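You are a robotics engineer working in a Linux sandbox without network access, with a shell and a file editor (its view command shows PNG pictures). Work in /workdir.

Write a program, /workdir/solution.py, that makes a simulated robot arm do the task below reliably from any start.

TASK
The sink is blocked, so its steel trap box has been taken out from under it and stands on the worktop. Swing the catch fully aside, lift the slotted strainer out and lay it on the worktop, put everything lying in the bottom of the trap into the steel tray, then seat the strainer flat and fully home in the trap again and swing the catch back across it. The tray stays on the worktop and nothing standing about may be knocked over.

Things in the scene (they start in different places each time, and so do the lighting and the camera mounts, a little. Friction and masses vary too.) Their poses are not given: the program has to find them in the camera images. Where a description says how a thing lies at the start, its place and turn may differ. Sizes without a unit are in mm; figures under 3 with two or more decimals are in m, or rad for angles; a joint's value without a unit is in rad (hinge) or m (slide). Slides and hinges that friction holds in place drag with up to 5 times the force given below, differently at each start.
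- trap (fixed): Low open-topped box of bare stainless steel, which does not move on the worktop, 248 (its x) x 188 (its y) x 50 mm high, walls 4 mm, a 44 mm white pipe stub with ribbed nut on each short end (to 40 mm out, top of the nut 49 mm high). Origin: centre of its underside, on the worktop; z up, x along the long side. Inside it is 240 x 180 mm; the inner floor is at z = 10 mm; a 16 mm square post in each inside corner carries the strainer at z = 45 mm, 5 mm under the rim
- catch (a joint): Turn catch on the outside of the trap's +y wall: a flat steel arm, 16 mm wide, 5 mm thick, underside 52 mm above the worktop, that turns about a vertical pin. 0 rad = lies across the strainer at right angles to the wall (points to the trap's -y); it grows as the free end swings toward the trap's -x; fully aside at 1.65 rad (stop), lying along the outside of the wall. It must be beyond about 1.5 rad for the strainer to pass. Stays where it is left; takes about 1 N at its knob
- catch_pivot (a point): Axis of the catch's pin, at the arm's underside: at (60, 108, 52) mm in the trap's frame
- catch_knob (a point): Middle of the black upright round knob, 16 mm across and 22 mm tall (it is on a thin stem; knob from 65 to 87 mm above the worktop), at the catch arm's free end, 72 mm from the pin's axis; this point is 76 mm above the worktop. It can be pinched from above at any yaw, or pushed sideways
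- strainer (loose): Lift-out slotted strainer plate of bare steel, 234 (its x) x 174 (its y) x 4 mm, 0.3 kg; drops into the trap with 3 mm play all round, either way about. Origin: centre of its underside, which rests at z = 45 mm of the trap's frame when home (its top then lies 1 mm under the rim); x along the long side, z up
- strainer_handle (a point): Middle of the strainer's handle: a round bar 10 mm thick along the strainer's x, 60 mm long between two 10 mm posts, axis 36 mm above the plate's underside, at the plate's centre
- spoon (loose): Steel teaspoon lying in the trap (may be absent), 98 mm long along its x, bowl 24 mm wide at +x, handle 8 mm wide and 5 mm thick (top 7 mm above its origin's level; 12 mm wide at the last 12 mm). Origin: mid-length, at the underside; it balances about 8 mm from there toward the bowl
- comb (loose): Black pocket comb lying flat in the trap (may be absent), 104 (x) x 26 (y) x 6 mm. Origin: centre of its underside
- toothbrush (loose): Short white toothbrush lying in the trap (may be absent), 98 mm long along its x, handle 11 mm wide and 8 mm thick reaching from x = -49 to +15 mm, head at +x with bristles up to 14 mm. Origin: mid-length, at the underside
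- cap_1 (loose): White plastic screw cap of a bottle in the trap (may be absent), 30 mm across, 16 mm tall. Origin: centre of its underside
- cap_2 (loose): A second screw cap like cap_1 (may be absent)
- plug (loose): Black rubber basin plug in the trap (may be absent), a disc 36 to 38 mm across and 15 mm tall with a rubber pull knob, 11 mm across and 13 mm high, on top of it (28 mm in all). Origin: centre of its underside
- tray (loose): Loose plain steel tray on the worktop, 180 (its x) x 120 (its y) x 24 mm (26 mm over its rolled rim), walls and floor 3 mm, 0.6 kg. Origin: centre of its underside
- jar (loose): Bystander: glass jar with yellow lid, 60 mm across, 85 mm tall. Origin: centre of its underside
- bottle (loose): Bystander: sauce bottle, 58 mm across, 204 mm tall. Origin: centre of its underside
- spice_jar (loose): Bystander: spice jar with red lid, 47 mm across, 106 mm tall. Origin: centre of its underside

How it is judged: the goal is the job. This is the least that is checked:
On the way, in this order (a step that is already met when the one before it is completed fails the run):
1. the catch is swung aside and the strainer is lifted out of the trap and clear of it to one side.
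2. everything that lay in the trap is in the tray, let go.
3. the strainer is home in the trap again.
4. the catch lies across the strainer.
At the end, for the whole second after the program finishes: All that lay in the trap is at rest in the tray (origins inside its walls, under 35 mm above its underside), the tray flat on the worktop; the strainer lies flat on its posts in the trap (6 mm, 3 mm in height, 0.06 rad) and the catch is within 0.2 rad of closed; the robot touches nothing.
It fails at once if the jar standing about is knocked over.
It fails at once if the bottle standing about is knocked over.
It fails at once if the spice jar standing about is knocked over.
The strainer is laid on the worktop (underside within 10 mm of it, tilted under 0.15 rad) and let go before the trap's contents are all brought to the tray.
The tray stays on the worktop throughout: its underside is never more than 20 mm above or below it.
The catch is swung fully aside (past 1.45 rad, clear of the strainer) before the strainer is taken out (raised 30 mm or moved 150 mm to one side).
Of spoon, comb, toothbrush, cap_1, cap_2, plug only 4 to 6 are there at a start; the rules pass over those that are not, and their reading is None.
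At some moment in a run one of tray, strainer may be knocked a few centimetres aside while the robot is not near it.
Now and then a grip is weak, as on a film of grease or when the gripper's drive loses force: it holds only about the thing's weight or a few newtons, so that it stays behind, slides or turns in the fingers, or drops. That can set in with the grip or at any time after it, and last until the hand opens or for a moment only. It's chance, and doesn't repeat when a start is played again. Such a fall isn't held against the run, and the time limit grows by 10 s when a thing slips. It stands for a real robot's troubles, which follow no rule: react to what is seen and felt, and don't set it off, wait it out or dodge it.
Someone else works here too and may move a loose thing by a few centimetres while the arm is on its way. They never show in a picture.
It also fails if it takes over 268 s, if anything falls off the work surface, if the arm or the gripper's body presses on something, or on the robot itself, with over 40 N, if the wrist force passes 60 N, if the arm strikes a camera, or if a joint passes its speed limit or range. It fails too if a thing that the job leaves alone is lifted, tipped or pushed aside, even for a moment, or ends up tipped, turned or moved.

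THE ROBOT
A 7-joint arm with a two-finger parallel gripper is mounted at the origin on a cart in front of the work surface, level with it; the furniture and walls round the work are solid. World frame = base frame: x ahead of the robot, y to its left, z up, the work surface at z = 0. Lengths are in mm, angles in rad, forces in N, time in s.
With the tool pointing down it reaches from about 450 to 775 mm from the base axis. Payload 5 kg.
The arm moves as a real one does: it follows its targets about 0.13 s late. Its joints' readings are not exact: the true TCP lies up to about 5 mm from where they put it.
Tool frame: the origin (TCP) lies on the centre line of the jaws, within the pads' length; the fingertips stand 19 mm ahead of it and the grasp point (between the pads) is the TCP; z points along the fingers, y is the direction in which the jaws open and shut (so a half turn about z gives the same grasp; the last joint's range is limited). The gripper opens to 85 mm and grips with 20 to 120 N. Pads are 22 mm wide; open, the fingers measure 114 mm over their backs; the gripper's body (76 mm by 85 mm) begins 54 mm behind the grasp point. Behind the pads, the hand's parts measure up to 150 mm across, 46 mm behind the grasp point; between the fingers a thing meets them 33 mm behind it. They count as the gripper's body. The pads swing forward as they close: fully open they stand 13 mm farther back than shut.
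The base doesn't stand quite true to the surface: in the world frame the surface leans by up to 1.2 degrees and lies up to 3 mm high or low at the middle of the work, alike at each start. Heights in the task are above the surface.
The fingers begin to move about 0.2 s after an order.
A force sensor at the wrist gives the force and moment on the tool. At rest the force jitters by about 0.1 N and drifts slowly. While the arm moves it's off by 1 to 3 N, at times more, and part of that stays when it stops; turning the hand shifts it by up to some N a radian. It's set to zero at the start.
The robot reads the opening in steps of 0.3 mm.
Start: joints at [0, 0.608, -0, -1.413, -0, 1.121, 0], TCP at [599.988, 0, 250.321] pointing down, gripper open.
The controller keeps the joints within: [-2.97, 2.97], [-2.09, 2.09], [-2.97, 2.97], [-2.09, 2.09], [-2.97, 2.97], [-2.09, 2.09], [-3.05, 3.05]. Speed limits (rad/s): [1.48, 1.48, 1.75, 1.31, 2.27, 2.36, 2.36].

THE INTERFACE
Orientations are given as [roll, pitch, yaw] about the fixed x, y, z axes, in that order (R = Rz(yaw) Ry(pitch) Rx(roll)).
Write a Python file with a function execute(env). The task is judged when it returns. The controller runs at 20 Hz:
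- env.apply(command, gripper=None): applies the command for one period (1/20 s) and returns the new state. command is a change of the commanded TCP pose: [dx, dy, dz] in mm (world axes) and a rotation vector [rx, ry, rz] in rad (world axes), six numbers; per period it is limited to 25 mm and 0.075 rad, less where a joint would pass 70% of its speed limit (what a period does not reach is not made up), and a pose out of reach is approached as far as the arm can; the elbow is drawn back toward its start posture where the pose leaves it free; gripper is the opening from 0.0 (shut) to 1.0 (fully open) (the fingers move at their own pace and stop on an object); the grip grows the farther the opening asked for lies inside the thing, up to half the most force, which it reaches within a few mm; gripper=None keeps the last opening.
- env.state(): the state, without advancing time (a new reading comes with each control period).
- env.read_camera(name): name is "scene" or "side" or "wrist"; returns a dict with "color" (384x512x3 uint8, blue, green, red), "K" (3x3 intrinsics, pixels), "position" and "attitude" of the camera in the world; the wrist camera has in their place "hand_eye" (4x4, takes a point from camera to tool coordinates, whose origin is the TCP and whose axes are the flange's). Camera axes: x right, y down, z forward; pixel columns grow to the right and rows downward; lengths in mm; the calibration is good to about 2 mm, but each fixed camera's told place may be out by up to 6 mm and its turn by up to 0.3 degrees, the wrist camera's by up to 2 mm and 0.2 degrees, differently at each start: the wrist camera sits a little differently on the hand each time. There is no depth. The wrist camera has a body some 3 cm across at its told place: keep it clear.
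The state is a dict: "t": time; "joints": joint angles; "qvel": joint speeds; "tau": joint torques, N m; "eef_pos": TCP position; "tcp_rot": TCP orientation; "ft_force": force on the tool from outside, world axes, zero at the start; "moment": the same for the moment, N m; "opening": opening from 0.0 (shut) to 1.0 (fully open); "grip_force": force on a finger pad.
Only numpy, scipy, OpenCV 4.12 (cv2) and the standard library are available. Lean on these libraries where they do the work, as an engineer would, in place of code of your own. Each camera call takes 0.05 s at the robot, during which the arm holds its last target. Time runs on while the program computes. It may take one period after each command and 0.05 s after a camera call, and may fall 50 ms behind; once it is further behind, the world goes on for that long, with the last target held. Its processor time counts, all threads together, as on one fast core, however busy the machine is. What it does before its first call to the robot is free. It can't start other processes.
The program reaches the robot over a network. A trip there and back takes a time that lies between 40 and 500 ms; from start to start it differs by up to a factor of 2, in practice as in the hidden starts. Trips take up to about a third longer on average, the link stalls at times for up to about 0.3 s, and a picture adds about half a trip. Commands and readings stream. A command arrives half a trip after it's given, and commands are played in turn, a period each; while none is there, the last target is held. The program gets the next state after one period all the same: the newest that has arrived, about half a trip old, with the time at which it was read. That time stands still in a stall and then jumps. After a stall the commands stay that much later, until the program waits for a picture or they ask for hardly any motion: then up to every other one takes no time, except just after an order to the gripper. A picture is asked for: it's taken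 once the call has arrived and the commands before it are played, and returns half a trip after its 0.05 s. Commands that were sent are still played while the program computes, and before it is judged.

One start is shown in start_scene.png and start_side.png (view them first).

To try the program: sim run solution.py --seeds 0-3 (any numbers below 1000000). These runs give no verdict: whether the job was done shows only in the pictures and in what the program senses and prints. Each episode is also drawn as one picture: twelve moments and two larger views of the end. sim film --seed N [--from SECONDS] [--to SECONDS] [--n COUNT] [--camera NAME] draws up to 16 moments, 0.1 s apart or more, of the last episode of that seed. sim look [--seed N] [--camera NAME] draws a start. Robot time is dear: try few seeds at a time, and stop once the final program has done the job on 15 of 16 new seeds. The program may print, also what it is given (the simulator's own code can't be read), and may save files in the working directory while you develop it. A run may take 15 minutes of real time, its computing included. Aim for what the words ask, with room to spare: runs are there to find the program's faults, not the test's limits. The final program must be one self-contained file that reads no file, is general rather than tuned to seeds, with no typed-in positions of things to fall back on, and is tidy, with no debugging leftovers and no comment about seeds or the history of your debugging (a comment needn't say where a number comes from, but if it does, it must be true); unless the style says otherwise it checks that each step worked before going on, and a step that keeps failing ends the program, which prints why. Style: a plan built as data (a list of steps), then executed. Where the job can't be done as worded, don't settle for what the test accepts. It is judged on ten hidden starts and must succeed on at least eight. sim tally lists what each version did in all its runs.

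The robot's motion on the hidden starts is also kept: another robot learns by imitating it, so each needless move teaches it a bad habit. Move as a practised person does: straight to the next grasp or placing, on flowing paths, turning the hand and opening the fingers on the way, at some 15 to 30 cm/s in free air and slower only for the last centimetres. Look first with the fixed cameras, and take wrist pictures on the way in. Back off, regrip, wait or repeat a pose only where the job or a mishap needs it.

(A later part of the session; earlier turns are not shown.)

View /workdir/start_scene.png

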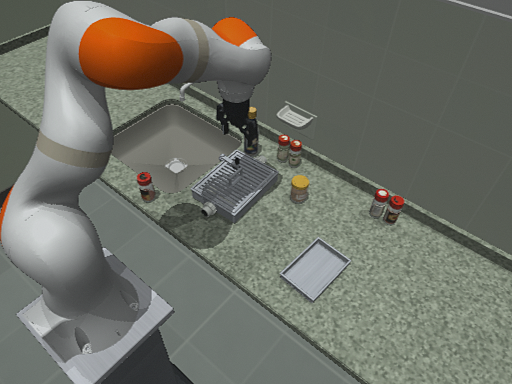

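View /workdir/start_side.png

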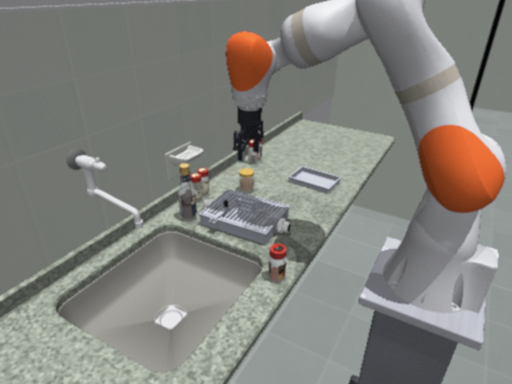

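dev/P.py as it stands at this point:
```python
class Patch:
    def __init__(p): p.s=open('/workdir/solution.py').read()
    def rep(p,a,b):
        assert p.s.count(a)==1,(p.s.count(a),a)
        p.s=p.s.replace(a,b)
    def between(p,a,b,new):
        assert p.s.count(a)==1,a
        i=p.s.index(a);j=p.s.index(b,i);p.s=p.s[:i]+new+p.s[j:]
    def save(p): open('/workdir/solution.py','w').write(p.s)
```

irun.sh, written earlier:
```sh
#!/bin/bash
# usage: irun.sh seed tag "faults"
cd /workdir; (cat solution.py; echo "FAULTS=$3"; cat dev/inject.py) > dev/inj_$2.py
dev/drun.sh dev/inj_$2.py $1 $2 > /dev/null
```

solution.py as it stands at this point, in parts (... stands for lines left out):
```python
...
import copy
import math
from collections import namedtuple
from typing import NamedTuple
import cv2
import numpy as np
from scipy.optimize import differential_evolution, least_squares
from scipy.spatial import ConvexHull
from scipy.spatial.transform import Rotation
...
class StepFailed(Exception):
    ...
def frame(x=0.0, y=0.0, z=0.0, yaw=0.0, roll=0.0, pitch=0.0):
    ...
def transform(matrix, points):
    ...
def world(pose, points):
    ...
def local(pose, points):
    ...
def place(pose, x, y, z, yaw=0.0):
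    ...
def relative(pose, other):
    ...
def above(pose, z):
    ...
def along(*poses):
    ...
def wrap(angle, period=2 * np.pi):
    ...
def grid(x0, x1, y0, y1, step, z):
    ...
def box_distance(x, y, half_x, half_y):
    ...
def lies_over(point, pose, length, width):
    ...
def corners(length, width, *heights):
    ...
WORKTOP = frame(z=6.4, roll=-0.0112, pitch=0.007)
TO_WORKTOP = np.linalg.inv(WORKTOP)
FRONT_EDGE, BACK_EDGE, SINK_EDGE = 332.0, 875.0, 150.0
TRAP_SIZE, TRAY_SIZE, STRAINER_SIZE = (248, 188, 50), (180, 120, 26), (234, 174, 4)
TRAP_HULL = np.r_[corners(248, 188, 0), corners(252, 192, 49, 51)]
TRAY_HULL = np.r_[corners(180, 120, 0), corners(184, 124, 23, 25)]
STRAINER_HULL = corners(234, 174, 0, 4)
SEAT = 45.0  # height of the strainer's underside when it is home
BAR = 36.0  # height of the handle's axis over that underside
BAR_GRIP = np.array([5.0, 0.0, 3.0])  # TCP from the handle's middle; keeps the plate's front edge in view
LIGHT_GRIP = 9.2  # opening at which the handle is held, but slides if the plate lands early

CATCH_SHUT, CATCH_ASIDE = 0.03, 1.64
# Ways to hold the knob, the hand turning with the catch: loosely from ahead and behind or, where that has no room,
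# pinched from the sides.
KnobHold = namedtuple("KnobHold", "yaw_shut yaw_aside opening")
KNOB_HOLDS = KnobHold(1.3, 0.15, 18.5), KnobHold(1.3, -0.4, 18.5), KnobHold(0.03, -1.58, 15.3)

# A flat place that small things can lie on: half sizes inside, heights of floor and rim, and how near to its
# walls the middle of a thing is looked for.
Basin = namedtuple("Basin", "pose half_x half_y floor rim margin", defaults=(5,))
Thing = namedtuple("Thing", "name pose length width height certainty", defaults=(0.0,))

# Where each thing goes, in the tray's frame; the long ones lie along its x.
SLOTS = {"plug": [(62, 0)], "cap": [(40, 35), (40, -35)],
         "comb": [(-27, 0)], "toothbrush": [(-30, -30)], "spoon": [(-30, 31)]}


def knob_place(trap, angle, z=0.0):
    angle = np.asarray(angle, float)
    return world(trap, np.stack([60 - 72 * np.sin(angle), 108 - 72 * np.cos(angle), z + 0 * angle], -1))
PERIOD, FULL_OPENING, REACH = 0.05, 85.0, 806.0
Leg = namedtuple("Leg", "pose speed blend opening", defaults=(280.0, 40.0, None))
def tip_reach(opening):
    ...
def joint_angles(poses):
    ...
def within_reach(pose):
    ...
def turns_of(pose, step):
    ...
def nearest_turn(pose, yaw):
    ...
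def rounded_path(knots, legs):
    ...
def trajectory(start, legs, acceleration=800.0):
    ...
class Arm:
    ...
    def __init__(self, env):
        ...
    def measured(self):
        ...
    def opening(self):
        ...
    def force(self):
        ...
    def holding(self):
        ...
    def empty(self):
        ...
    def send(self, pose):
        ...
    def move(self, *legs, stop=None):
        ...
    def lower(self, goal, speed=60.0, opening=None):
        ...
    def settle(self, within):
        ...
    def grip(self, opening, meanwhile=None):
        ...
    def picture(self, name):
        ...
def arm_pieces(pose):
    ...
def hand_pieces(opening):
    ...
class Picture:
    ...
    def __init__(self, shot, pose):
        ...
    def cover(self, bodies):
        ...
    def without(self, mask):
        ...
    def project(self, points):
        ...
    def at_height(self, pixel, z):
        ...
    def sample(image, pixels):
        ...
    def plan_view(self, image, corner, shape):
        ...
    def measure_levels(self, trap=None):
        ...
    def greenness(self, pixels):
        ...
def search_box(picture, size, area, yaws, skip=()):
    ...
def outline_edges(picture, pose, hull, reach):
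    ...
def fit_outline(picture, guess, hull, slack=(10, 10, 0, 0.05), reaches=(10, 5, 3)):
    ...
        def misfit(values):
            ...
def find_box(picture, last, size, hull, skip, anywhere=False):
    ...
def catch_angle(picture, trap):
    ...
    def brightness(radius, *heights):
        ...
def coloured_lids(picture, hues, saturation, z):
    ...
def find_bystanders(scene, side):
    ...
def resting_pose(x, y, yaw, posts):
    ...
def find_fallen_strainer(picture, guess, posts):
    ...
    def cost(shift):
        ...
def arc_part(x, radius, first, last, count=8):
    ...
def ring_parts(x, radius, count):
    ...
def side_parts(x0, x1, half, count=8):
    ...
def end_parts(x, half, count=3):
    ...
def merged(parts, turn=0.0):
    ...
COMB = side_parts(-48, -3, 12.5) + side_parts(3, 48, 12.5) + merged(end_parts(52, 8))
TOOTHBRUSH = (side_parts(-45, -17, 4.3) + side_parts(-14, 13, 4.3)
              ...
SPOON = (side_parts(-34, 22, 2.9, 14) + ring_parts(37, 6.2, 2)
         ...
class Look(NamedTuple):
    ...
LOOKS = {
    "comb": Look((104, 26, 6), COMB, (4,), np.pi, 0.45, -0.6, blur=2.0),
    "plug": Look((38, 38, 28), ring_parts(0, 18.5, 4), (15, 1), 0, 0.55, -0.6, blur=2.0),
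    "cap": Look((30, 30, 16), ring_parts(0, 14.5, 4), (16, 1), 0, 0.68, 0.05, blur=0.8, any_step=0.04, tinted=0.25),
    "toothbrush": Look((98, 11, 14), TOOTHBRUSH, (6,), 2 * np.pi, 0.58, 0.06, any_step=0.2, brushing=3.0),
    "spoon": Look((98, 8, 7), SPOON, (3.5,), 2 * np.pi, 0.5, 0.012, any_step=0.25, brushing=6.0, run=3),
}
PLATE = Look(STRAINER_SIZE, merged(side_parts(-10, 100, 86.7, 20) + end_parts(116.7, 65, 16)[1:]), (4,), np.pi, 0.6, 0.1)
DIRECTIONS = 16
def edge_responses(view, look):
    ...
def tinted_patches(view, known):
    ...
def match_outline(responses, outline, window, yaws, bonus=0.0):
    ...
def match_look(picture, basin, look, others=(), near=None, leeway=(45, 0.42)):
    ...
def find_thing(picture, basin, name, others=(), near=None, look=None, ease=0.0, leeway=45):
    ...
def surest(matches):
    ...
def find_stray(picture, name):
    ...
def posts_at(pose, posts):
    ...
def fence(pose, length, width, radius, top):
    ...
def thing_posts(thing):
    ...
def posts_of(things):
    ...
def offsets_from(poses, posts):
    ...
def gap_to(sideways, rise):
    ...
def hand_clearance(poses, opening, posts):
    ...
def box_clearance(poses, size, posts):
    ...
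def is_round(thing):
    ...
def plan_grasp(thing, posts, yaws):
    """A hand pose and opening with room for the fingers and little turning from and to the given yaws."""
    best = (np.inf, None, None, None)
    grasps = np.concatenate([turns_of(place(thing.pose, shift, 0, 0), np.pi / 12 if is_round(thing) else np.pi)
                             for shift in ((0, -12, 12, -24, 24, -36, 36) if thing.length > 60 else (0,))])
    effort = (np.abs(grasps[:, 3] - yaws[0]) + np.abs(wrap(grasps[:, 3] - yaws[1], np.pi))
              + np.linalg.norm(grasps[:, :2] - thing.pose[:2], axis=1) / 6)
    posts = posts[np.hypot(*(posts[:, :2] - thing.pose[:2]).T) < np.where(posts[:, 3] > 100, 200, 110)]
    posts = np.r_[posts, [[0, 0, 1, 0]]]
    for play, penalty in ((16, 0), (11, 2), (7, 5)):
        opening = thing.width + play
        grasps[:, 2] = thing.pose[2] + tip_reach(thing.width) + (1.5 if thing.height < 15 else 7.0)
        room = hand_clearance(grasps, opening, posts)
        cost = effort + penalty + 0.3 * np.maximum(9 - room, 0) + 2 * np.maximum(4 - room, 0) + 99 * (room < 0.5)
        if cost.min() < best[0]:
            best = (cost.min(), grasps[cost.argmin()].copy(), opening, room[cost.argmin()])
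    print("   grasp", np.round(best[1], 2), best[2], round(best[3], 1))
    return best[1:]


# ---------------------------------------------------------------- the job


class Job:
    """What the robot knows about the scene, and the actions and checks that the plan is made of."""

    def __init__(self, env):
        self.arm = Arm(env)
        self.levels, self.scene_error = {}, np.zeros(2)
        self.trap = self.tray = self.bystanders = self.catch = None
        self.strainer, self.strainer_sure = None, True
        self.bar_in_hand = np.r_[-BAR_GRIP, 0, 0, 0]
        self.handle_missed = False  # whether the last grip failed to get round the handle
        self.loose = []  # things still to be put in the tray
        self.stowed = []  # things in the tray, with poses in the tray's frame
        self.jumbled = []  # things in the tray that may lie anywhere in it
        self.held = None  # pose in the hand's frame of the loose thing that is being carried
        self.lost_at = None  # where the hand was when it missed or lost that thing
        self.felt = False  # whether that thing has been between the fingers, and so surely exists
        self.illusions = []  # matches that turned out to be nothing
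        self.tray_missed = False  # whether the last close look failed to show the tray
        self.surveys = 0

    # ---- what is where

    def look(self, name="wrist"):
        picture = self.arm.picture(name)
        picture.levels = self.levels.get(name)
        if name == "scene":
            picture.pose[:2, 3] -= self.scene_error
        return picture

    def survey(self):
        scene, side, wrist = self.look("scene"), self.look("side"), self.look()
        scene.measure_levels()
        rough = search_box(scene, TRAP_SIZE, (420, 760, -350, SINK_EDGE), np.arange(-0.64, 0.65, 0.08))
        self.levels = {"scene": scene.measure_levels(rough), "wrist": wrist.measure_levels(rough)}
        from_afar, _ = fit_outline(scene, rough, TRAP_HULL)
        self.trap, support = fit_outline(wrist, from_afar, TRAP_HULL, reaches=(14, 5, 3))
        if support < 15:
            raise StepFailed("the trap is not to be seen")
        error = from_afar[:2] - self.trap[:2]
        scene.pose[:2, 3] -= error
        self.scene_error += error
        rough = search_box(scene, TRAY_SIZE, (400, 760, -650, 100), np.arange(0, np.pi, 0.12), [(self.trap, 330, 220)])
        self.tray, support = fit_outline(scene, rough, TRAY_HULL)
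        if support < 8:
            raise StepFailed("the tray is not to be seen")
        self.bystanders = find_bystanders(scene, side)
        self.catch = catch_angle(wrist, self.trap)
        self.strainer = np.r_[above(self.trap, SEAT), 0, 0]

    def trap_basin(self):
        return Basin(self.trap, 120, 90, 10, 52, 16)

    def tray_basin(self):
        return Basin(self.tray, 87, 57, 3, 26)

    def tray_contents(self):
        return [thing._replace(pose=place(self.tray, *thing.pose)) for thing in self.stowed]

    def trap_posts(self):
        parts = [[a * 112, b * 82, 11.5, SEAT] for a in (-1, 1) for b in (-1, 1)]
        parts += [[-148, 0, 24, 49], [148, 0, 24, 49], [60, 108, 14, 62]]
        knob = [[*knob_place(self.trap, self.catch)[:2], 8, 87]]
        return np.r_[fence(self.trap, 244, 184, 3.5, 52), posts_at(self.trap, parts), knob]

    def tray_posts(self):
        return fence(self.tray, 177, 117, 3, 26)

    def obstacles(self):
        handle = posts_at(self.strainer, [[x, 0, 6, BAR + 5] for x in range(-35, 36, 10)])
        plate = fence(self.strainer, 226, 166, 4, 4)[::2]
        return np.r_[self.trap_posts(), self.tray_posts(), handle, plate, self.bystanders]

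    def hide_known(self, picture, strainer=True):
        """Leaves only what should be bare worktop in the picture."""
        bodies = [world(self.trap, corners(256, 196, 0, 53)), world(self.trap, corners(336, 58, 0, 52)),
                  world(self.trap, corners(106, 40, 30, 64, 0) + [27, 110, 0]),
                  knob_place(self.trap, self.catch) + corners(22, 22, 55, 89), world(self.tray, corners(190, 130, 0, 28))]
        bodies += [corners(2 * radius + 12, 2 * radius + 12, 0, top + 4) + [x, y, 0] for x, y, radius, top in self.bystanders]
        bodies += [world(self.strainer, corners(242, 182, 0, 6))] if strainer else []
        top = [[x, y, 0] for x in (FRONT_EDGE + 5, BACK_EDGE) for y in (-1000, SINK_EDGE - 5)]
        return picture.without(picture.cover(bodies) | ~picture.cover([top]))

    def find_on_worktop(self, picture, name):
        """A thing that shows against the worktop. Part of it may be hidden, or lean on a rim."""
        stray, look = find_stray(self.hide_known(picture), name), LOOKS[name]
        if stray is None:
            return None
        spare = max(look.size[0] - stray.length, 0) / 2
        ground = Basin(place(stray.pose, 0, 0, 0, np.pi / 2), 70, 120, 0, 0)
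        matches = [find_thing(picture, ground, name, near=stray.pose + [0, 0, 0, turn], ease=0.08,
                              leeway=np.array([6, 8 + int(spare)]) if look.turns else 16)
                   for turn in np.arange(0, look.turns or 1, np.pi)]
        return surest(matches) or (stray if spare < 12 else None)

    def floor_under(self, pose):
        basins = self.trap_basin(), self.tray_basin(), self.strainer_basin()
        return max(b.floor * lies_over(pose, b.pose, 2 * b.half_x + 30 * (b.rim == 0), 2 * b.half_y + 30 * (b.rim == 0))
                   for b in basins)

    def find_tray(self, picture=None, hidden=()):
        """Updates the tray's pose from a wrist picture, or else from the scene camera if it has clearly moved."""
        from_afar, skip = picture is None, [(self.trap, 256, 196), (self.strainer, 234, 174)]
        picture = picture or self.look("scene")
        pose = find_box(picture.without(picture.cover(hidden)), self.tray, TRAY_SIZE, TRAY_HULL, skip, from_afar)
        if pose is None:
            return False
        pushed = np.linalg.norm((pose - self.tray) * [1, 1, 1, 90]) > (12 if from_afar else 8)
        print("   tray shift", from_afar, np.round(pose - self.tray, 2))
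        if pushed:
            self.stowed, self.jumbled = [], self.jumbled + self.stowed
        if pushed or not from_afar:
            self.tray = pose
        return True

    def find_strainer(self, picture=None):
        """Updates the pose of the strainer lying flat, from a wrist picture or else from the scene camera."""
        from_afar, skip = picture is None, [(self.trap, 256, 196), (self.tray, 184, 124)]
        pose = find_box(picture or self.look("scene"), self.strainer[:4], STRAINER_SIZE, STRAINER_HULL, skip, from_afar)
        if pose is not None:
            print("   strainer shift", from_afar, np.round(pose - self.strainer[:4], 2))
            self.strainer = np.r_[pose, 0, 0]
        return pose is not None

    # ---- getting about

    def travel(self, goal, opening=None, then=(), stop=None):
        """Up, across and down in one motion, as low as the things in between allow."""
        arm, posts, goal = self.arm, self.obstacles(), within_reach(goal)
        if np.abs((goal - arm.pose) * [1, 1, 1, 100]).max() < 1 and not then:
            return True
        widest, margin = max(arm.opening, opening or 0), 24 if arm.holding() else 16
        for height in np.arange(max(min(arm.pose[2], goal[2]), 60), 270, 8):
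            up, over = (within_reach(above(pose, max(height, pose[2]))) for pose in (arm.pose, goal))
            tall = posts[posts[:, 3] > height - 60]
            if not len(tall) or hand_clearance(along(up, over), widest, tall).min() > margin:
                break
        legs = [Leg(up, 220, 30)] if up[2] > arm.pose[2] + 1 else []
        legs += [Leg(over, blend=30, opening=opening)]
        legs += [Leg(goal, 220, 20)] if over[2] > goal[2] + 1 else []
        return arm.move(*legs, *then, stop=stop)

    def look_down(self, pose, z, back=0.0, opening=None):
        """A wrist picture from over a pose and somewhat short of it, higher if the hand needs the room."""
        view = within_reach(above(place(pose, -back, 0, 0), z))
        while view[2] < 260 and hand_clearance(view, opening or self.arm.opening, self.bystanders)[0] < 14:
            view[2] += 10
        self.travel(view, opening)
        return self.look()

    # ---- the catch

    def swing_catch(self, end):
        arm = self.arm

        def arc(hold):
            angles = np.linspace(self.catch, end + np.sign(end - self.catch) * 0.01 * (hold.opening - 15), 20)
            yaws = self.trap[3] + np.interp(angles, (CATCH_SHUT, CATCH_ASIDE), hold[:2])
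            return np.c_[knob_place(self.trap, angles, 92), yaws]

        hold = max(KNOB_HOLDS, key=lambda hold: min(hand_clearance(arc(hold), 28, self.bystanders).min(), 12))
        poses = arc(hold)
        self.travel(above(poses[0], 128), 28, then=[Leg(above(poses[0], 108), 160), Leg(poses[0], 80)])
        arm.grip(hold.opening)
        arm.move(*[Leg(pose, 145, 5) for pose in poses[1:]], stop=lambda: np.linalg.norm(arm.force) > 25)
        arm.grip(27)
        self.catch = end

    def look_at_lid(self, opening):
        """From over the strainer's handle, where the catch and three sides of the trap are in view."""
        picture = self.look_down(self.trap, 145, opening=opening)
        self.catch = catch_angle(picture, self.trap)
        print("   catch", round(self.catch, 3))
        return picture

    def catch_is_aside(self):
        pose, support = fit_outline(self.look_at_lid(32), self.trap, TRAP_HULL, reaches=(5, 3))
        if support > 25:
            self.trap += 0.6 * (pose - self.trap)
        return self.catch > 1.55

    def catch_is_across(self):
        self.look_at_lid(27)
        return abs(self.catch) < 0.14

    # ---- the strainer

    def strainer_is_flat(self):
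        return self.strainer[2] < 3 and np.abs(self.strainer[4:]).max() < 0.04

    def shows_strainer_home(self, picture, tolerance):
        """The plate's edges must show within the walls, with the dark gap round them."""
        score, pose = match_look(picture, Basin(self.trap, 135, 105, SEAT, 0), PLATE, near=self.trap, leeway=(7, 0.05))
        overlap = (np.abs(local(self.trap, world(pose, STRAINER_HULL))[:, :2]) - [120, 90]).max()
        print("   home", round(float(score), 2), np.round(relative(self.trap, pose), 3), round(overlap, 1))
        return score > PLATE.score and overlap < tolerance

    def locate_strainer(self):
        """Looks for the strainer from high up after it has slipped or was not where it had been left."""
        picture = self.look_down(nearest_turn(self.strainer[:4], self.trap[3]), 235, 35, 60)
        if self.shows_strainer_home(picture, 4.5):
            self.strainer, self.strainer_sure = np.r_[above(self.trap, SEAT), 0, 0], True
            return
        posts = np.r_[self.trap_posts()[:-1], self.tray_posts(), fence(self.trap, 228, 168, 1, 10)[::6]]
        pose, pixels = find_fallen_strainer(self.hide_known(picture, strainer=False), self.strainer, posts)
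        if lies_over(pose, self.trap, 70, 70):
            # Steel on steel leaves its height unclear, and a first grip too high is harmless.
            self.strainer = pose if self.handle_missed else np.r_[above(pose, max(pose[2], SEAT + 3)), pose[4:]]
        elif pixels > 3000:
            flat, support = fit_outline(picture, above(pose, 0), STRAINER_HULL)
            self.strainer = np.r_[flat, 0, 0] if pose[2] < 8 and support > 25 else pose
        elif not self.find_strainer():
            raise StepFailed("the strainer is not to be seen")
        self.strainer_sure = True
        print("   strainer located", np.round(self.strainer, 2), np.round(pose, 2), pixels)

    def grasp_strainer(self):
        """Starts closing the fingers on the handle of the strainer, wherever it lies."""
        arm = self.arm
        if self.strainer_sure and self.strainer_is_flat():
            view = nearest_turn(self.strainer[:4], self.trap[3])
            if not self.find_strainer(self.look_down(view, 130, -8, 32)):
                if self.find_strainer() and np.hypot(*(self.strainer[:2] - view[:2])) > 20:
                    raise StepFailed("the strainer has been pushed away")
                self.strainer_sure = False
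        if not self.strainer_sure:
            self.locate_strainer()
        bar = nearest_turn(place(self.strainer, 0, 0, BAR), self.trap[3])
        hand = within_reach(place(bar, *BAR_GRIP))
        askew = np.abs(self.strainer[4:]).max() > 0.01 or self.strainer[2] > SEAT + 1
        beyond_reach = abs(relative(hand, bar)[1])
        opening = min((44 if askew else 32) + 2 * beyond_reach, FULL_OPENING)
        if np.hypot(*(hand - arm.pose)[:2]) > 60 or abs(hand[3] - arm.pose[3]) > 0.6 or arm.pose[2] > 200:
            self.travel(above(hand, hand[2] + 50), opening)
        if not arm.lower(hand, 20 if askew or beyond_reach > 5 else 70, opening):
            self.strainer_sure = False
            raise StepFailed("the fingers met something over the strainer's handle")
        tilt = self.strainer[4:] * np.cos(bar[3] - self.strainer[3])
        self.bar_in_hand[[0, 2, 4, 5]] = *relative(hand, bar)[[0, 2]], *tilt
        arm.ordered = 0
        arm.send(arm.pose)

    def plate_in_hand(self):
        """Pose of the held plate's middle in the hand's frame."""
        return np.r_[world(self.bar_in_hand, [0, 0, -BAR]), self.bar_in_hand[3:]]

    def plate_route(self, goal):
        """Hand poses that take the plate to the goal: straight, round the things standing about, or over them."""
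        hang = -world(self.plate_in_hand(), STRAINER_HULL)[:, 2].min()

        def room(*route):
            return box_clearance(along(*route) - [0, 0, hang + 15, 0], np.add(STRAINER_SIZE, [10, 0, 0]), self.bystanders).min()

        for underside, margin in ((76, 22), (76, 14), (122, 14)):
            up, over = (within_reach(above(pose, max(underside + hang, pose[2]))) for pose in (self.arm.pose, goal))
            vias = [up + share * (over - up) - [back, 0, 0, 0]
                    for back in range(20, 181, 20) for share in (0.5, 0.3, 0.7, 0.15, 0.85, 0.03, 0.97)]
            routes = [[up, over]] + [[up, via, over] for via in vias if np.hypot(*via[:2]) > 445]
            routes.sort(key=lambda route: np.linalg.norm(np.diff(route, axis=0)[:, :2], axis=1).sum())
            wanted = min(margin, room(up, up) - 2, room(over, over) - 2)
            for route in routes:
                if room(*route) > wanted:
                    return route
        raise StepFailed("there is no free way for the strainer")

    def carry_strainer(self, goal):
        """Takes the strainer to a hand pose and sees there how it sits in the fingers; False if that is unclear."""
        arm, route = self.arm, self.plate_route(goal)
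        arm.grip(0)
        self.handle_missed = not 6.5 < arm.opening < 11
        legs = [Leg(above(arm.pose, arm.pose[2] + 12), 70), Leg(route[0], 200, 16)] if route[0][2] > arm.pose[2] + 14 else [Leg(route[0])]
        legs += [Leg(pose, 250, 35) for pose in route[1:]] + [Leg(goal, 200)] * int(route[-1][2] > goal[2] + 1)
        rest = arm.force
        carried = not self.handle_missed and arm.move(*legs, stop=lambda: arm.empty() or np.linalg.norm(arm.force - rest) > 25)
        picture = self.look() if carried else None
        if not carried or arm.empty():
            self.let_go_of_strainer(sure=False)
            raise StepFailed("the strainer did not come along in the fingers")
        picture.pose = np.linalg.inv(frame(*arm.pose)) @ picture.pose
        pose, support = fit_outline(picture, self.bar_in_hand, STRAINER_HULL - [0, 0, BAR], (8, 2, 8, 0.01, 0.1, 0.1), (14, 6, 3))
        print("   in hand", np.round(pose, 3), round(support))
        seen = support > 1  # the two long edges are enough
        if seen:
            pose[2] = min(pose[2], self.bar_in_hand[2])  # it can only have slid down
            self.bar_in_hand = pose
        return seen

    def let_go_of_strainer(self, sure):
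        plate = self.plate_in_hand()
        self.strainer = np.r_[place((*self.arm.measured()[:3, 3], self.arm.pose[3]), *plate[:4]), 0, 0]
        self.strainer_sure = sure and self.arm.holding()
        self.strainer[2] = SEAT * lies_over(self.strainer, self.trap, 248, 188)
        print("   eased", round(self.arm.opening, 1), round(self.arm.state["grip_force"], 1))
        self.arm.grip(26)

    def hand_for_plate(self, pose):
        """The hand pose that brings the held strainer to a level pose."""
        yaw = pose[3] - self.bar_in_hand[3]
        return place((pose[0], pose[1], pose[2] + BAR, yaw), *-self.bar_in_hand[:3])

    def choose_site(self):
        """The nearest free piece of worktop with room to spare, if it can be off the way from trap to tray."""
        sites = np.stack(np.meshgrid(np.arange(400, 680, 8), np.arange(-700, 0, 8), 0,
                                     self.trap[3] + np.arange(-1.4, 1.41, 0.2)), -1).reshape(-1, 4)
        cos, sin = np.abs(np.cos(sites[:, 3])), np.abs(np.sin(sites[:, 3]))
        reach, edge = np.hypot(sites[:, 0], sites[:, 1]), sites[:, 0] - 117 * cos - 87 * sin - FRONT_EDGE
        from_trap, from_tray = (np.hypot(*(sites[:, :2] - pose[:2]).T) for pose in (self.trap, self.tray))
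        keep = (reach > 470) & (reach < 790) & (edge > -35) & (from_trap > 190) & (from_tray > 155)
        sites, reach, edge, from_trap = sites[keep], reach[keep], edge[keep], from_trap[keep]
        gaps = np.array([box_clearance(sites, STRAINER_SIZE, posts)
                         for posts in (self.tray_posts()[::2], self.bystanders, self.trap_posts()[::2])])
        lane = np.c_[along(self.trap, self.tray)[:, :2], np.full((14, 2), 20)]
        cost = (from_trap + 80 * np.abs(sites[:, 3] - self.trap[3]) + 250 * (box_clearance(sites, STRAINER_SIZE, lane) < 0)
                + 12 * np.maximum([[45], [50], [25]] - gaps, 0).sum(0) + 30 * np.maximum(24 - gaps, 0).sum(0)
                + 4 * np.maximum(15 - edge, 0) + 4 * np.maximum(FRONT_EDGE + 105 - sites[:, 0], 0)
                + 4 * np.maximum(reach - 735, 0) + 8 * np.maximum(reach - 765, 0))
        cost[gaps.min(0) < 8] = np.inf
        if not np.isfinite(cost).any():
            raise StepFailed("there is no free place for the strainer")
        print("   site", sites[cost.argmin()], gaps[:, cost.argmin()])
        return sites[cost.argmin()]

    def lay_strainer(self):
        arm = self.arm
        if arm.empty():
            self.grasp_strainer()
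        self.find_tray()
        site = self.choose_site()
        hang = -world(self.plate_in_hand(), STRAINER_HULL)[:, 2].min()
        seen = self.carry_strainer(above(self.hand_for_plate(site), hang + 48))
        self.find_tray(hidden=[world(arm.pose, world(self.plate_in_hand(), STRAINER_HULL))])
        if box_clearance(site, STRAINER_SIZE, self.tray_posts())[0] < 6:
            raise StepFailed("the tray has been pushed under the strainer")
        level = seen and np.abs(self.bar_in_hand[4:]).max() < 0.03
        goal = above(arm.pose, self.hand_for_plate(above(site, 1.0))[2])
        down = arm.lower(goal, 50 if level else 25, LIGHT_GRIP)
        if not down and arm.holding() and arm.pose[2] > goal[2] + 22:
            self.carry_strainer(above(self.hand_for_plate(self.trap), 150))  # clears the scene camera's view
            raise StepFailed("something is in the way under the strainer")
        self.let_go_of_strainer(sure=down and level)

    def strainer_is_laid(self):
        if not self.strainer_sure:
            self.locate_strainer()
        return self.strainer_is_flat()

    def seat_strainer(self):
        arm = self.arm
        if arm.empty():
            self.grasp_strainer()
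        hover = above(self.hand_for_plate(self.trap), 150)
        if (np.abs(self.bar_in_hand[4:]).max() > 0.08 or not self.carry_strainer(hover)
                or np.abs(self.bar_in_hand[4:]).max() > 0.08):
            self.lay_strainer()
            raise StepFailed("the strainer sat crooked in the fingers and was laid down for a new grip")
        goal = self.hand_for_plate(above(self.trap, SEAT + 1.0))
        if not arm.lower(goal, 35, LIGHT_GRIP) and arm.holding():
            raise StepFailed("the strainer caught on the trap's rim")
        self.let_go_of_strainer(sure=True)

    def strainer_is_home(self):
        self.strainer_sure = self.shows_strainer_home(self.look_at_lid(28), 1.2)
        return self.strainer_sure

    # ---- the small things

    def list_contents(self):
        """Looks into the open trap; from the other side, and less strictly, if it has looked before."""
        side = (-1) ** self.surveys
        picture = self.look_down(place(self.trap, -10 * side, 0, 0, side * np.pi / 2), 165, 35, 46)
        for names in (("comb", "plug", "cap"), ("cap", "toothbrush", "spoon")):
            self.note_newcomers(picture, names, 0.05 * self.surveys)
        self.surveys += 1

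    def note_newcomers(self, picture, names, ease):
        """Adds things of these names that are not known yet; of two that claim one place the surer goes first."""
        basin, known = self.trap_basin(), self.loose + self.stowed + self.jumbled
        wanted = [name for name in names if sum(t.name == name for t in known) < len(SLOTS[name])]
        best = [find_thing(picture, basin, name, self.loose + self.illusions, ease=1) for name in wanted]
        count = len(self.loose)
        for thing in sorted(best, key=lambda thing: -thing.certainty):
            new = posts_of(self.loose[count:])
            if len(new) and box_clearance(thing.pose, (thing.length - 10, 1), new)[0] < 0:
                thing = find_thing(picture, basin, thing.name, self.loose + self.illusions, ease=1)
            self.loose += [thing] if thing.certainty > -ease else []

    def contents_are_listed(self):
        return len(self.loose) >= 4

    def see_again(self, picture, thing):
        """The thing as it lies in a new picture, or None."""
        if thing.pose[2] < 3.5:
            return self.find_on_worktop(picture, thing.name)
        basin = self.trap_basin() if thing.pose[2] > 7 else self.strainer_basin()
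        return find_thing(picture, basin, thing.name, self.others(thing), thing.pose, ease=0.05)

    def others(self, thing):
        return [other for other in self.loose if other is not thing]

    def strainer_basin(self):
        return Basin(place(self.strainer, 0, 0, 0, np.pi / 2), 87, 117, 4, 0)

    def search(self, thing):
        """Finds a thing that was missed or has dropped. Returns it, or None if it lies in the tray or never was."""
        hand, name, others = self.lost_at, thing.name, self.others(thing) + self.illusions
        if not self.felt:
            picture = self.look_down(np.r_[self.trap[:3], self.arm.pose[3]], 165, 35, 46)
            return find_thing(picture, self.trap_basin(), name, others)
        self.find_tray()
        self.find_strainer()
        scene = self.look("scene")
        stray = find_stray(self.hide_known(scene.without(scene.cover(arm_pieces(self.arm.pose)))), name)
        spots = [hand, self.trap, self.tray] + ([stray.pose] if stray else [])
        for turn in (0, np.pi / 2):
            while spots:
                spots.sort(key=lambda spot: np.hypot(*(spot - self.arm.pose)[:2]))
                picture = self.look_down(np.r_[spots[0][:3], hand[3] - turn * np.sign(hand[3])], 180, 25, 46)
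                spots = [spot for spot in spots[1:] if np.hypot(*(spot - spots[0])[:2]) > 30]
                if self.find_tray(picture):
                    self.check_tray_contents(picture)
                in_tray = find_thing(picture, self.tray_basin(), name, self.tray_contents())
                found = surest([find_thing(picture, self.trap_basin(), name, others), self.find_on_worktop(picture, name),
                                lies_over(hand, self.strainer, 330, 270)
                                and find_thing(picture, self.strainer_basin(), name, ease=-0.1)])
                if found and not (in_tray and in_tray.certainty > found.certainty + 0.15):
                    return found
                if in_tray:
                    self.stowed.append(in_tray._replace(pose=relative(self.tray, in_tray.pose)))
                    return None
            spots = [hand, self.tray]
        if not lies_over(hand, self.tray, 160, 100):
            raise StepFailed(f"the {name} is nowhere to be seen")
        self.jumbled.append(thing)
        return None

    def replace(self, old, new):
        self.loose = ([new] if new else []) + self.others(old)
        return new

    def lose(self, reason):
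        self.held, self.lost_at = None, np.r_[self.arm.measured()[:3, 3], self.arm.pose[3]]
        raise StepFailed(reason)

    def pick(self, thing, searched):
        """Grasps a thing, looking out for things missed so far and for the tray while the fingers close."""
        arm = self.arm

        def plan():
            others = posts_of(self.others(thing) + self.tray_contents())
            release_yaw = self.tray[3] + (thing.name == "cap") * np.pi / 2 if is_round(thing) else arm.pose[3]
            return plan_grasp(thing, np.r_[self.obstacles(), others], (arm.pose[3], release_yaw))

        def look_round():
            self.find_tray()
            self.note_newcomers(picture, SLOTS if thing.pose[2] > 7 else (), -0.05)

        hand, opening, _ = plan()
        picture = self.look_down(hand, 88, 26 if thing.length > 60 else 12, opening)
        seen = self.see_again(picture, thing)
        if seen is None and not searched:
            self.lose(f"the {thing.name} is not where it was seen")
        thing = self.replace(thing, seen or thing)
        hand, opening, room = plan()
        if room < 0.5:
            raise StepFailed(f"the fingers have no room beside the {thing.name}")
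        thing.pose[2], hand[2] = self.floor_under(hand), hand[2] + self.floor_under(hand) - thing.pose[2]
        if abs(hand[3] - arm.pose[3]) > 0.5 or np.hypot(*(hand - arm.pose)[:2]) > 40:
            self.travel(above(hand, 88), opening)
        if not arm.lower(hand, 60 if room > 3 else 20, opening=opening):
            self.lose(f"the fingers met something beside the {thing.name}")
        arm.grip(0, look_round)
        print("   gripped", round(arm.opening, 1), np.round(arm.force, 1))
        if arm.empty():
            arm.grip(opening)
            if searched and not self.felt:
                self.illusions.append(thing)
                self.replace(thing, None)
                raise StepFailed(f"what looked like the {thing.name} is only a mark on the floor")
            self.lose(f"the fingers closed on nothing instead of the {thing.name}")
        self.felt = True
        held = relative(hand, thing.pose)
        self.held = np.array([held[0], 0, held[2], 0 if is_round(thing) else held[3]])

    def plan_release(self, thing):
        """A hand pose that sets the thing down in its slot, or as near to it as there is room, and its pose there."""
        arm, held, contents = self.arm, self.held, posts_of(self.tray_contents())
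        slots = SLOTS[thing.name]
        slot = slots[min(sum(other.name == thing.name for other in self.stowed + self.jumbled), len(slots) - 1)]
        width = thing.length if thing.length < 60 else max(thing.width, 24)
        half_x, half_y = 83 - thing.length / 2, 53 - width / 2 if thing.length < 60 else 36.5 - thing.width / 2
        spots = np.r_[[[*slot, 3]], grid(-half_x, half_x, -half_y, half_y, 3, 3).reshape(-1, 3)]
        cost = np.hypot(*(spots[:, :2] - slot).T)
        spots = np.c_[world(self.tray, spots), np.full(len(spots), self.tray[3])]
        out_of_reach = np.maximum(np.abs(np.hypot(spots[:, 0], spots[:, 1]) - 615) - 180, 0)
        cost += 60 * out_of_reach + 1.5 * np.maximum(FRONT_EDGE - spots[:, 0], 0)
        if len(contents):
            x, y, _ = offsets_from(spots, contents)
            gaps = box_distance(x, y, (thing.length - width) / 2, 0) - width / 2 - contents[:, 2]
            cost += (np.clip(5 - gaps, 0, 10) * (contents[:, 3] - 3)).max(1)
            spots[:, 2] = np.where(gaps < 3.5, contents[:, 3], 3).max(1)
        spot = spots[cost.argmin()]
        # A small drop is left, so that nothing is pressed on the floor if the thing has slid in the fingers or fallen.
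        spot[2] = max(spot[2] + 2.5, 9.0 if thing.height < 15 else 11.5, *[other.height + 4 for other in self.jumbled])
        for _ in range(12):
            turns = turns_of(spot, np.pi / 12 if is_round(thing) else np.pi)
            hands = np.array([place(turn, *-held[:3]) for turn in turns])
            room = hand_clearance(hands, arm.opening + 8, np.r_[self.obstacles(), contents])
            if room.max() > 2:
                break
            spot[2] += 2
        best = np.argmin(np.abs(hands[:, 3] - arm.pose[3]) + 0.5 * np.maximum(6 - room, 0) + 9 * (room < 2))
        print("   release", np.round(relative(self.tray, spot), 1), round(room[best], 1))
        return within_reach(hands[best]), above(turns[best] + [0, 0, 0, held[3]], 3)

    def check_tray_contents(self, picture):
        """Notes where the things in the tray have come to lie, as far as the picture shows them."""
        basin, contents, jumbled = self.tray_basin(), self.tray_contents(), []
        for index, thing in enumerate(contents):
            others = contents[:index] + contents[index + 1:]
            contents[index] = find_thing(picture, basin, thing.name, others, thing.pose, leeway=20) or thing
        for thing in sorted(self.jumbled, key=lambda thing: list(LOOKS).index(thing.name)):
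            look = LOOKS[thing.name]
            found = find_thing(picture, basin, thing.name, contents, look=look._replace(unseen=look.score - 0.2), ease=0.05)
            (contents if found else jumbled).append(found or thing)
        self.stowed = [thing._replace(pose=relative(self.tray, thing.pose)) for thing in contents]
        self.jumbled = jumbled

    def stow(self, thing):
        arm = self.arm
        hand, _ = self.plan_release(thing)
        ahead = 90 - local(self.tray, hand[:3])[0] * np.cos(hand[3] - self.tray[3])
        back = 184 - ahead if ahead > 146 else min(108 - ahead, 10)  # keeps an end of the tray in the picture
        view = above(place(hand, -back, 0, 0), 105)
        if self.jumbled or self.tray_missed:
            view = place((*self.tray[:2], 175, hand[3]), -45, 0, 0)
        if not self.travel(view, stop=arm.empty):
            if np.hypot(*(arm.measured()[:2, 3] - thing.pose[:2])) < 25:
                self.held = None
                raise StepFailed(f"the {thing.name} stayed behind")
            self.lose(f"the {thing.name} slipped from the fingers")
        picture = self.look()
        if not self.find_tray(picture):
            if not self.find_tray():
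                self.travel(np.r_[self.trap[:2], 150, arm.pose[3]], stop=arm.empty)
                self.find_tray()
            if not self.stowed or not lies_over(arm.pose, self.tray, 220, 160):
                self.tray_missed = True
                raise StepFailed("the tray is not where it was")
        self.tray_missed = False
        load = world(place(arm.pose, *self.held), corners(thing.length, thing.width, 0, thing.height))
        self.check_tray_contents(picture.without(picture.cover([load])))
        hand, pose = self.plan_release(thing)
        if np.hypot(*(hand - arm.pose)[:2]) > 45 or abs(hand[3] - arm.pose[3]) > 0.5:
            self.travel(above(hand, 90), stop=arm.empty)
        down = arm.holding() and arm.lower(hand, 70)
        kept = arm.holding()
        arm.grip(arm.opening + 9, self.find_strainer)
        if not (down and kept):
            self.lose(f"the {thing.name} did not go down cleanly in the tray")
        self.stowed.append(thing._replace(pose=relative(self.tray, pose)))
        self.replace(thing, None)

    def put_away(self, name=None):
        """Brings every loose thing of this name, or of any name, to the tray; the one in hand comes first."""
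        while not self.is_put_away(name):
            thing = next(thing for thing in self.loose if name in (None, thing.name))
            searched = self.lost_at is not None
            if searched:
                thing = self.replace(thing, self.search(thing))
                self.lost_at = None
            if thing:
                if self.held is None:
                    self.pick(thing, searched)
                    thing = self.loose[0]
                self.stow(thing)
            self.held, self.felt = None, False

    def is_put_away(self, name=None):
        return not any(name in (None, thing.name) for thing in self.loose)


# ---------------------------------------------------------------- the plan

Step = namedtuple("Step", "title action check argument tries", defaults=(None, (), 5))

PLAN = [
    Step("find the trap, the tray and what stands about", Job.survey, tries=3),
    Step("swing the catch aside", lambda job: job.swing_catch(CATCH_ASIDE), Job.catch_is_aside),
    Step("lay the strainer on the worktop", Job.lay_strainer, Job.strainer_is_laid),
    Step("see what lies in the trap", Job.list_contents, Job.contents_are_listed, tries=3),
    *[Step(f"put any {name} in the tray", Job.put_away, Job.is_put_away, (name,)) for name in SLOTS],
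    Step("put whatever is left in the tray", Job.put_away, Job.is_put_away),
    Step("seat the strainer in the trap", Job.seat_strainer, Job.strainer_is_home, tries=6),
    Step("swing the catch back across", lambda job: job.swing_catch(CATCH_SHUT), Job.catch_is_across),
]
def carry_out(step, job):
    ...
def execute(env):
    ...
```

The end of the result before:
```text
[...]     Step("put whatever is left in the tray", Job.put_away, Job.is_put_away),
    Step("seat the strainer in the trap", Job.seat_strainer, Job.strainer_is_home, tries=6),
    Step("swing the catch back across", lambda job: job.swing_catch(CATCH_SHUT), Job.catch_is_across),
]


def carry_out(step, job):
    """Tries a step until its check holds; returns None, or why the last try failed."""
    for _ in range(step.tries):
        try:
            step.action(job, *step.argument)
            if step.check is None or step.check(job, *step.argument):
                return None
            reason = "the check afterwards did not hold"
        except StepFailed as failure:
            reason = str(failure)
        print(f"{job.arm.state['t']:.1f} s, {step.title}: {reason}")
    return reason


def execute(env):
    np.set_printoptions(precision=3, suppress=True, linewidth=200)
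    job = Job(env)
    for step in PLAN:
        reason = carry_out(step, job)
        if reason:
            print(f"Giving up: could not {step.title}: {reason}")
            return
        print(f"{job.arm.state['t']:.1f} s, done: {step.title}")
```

```bash
cd /workdir/dev && python3 - <<'E'
from P import *
p=Patch();rep=p.rep;between=p.between
between("# Ways to hold the knob","# A flat place",'''# Ways to hold the knob, the hand turning with the catch: loosely from ahead and behind or, where that has no room,
# pinched from the sides. The overshoot takes up the play.
KnobHold = namedtuple("KnobHold", "yaw_shut yaw_aside opening overshoot")
KNOB_HOLDS = KnobHold(1.3, 0.15, 18.5, 0.035), KnobHold(1.3, -0.4, 18.5, 0.035), KnobHold(0.03, -1.58, 15.3, 0.015)

''')
rep("* 0.01 * (hold.opening - 15), 20)","* hold.overshoot, 20)")
rep("        return len(self.loose) >= 4\n","        return len(self.loose + self.stowed + self.jumbled) >= FEWEST_THINGS\n")
rep("\n# Where each thing goes","\nFEWEST_THINGS = 4\n# Where each thing goes")
rep('''        return not any(name in (None, thing.name) for thing in self.loose)
''','''        return not any(name in (None, thing.name) for thing in self.loose)

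    def put_rest_away(self):
        if not self.contents_are_listed():
            self.list_contents()
        self.put_away()

    def trap_is_empty(self):
        return self.is_put_away() and self.contents_are_listed()
''')
rep('"put whatever is left in the tray", Job.put_away, Job.is_put_away)','"put whatever is left in the tray", Job.put_rest_away, Job.trap_is_empty)')
between("    def floor_under(","    def find_tray(",'''    def floor_under(self, pose):
        floors = [(10, self.trap, 240, 180), (3, self.tray, 180, 120), (4, self.strainer, 260, 200)]
        return max(height * lies_over(pose, *box) for height, *box in floors)

''')
p.save()
E
cd ..
dev/irun.sh 19 n "{('bar',2):('ease',0),('spoon',1):('dist',70),('tb',1):('dist',120),('plug',1):('dist',220),('comb',1):('dist',190)}" &
dev/irun.sh 20 o "{('bar',1):('up',0.4),('bar',2):('ease',0),('spoon',1):('dist',150),('tb',1):('up',15),('cap',1):('dist',130),('comb',1):('dist',20)}" &
dev/irun.sh 21 p "{('bar',2):('dist',300),('cap',1):('up',30),('tb',1):('dist',40)}" &
wait; for t in n o p; do grep -vE "grasp|LOG|match|release|eased|shift|gripped|done: (put|find|see|swing the catch as)" dev/out_$t.txt; done
```

```text
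seed 19: ran (25.92 s, 0.72 s of it while the program computed)
  peaks (forces smoothed over 0.04 s; joint_speed as a share of its limit): {'wrist_N': 13.56, 'joint_speed': 0.48}; upsets: ['strainer knocked at 12.5 s']
  printed:
       catch 1.657
       site [ 488.    -516.       0.      -0.176] [ 45.05  178.249 326.15 ]
       in hand [-5.671  1.478 -6.865 -0.002 -0.016 -0.029] 73
    11.3 s, done: lay the strainer on the worktop
      INJECT plug 18.4 [ 517. -158.  105.]
    19.7 s, put any plug in the tray: the plug did not go down cleanly in the tray
    22.5 s, put any plug in the tray: the fingers have no room beside the plug
    23.9 s, put any plug in the tray: the fingers have no room beside the plug
    24.5 s, put any plug in the tray: the fingers have no room beside the plug
    24.6 s, put any plug in the tray: the fingers have no room beside the plug
    Giving up: could not put any plug in the tray: the fingers have no room beside the plug
seed 19 drawn, picture: /workdir/pics/film_72_19.png
1 run
seed 20: ran (80.13 s, 1.45 s of it while the program computed)
  peaks (forces smoothed over 0.04 s; joint_speed as a share of its limit): {'wrist_N': 17.77, 'joint_speed': 0.56}; upsets: ['tray was moved 26 mm at 7.7 s']
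  printed:
       catch 1.635
       site [ 456.    -604.       0.      -0.188] [ 44.431 226.267 339.904]
      INJECT bar 7.1 [560. -67.  89.]
    8.1 s, lay the strainer on the worktop: the strainer did not come along in the fingers
       home 0.76 [-5.     0.    45.    -0.025] 4.1
       site [ 464.    -604.       0.       0.012] [ 45.369 227.689 352.316]
    12.1 s, lay the strainer on the worktop: the strainer did not come along in the fingers
       home 0.98 [-2.  0. 45.  0.] -1.0
       site [ 464.    -604.       0.       0.012] [ 45.369 227.689 352.316]
       in hand [-6.343  0.196 -2.669  0.002  0.008 -0.001] 72
    19.5 s, done: lay the strainer on the worktop
      INJECT cap 25.9 [ 474. -152.  102.]
    26.6 s, put any cap in the tray: the cap slipped from the fingers
      INJECT tb 32.5 [ 489. -182.   54.]
    33.1 s, put any cap in the tray: the cap slipped from the fingers
      INJECT comb 51.8 [ 488. -122.  104.]
    52.5 s, put any comb in the tray: the comb slipped from the fingers
       in hand [-4.922 -0.326 -2.989  0.     0.006 -0.   ] 56
       catch 1.636
       home 0.96 [-1.  0. 45.  0.] -2.0
    73.8 s, done: seat the strainer in the trap
       catch 0.042
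    78.8 s, done: swing the catch back across
seed 20 drawn, picture: /workdir/pics/film_73_20.png
1 run
seed 21: ran (91.24 s, 1.94 s of it while the program computed)
  peaks (forces smoothed over 0.04 s; joint_speed as a share of its limit): {'wrist_N': 17.04, 'joint_speed': 0.57}; upsets: ['tray knocked at 36.3 s']
  printed:
       catch 1.627
       site [ 480.    -556.       0.      -0.161] [ 46.791 195.901 438.39 ]
       in hand [-4.636  0.264 -2.749  0.001  0.006 -0.001] 72
    11.4 s, done: lay the strainer on the worktop
      INJECT cap 24.2 [476. 127.  67.]
    24.9 s, put any cap in the tray: the cap slipped from the fingers
    38.2 s, put any comb in the tray: the tray is not where it was
      INJECT tb 46.4 [483.  10. 103.]
    47.1 s, put any toothbrush in the tray: the toothbrush slipped from the fingers
      INJECT bar 66.9 [ 513. -251.  138.]
    68.0 s, seat the strainer in the trap: the strainer did not come along in the fingers
       home 0.75 [-4.  1. 45.  0.] 1.0
    71.7 s, seat the strainer in the trap: the strainer did not come along in the fingers
       home 0.88 [-6.     9.    45.    -0.003] 6.4
       strainer located [539.83 -29.72  52.    -0.76   0.     0.  ] [539.83 -29.72  52.    -0.76   0.     0.  ] 15775.560317380496
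    76.7 s, seat the strainer in the trap: the strainer did not come along in the fingers
       home 0.78 [-2.     8.    45.     0.003] 5.3
       strainer located [ 515.02 -147.36    0.     -0.16    0.      0.  ] [ 514.52 -139.38    0.     -0.16    0.     -0.  ] 26403.995314541306
       in hand [-4.293 -0.012 -3.366 -0.001  0.002 -0.003] 44
       catch 1.62
       home 0.99 [-1. -0. 45.  0.] -2.0
    84.8 s, done: seat the strainer in the trap
       catch 0.017
    89.8 s, done: swing the catch back across
seed 21 drawn, picture: /workdir/pics/film_74_21.png
1 run
```

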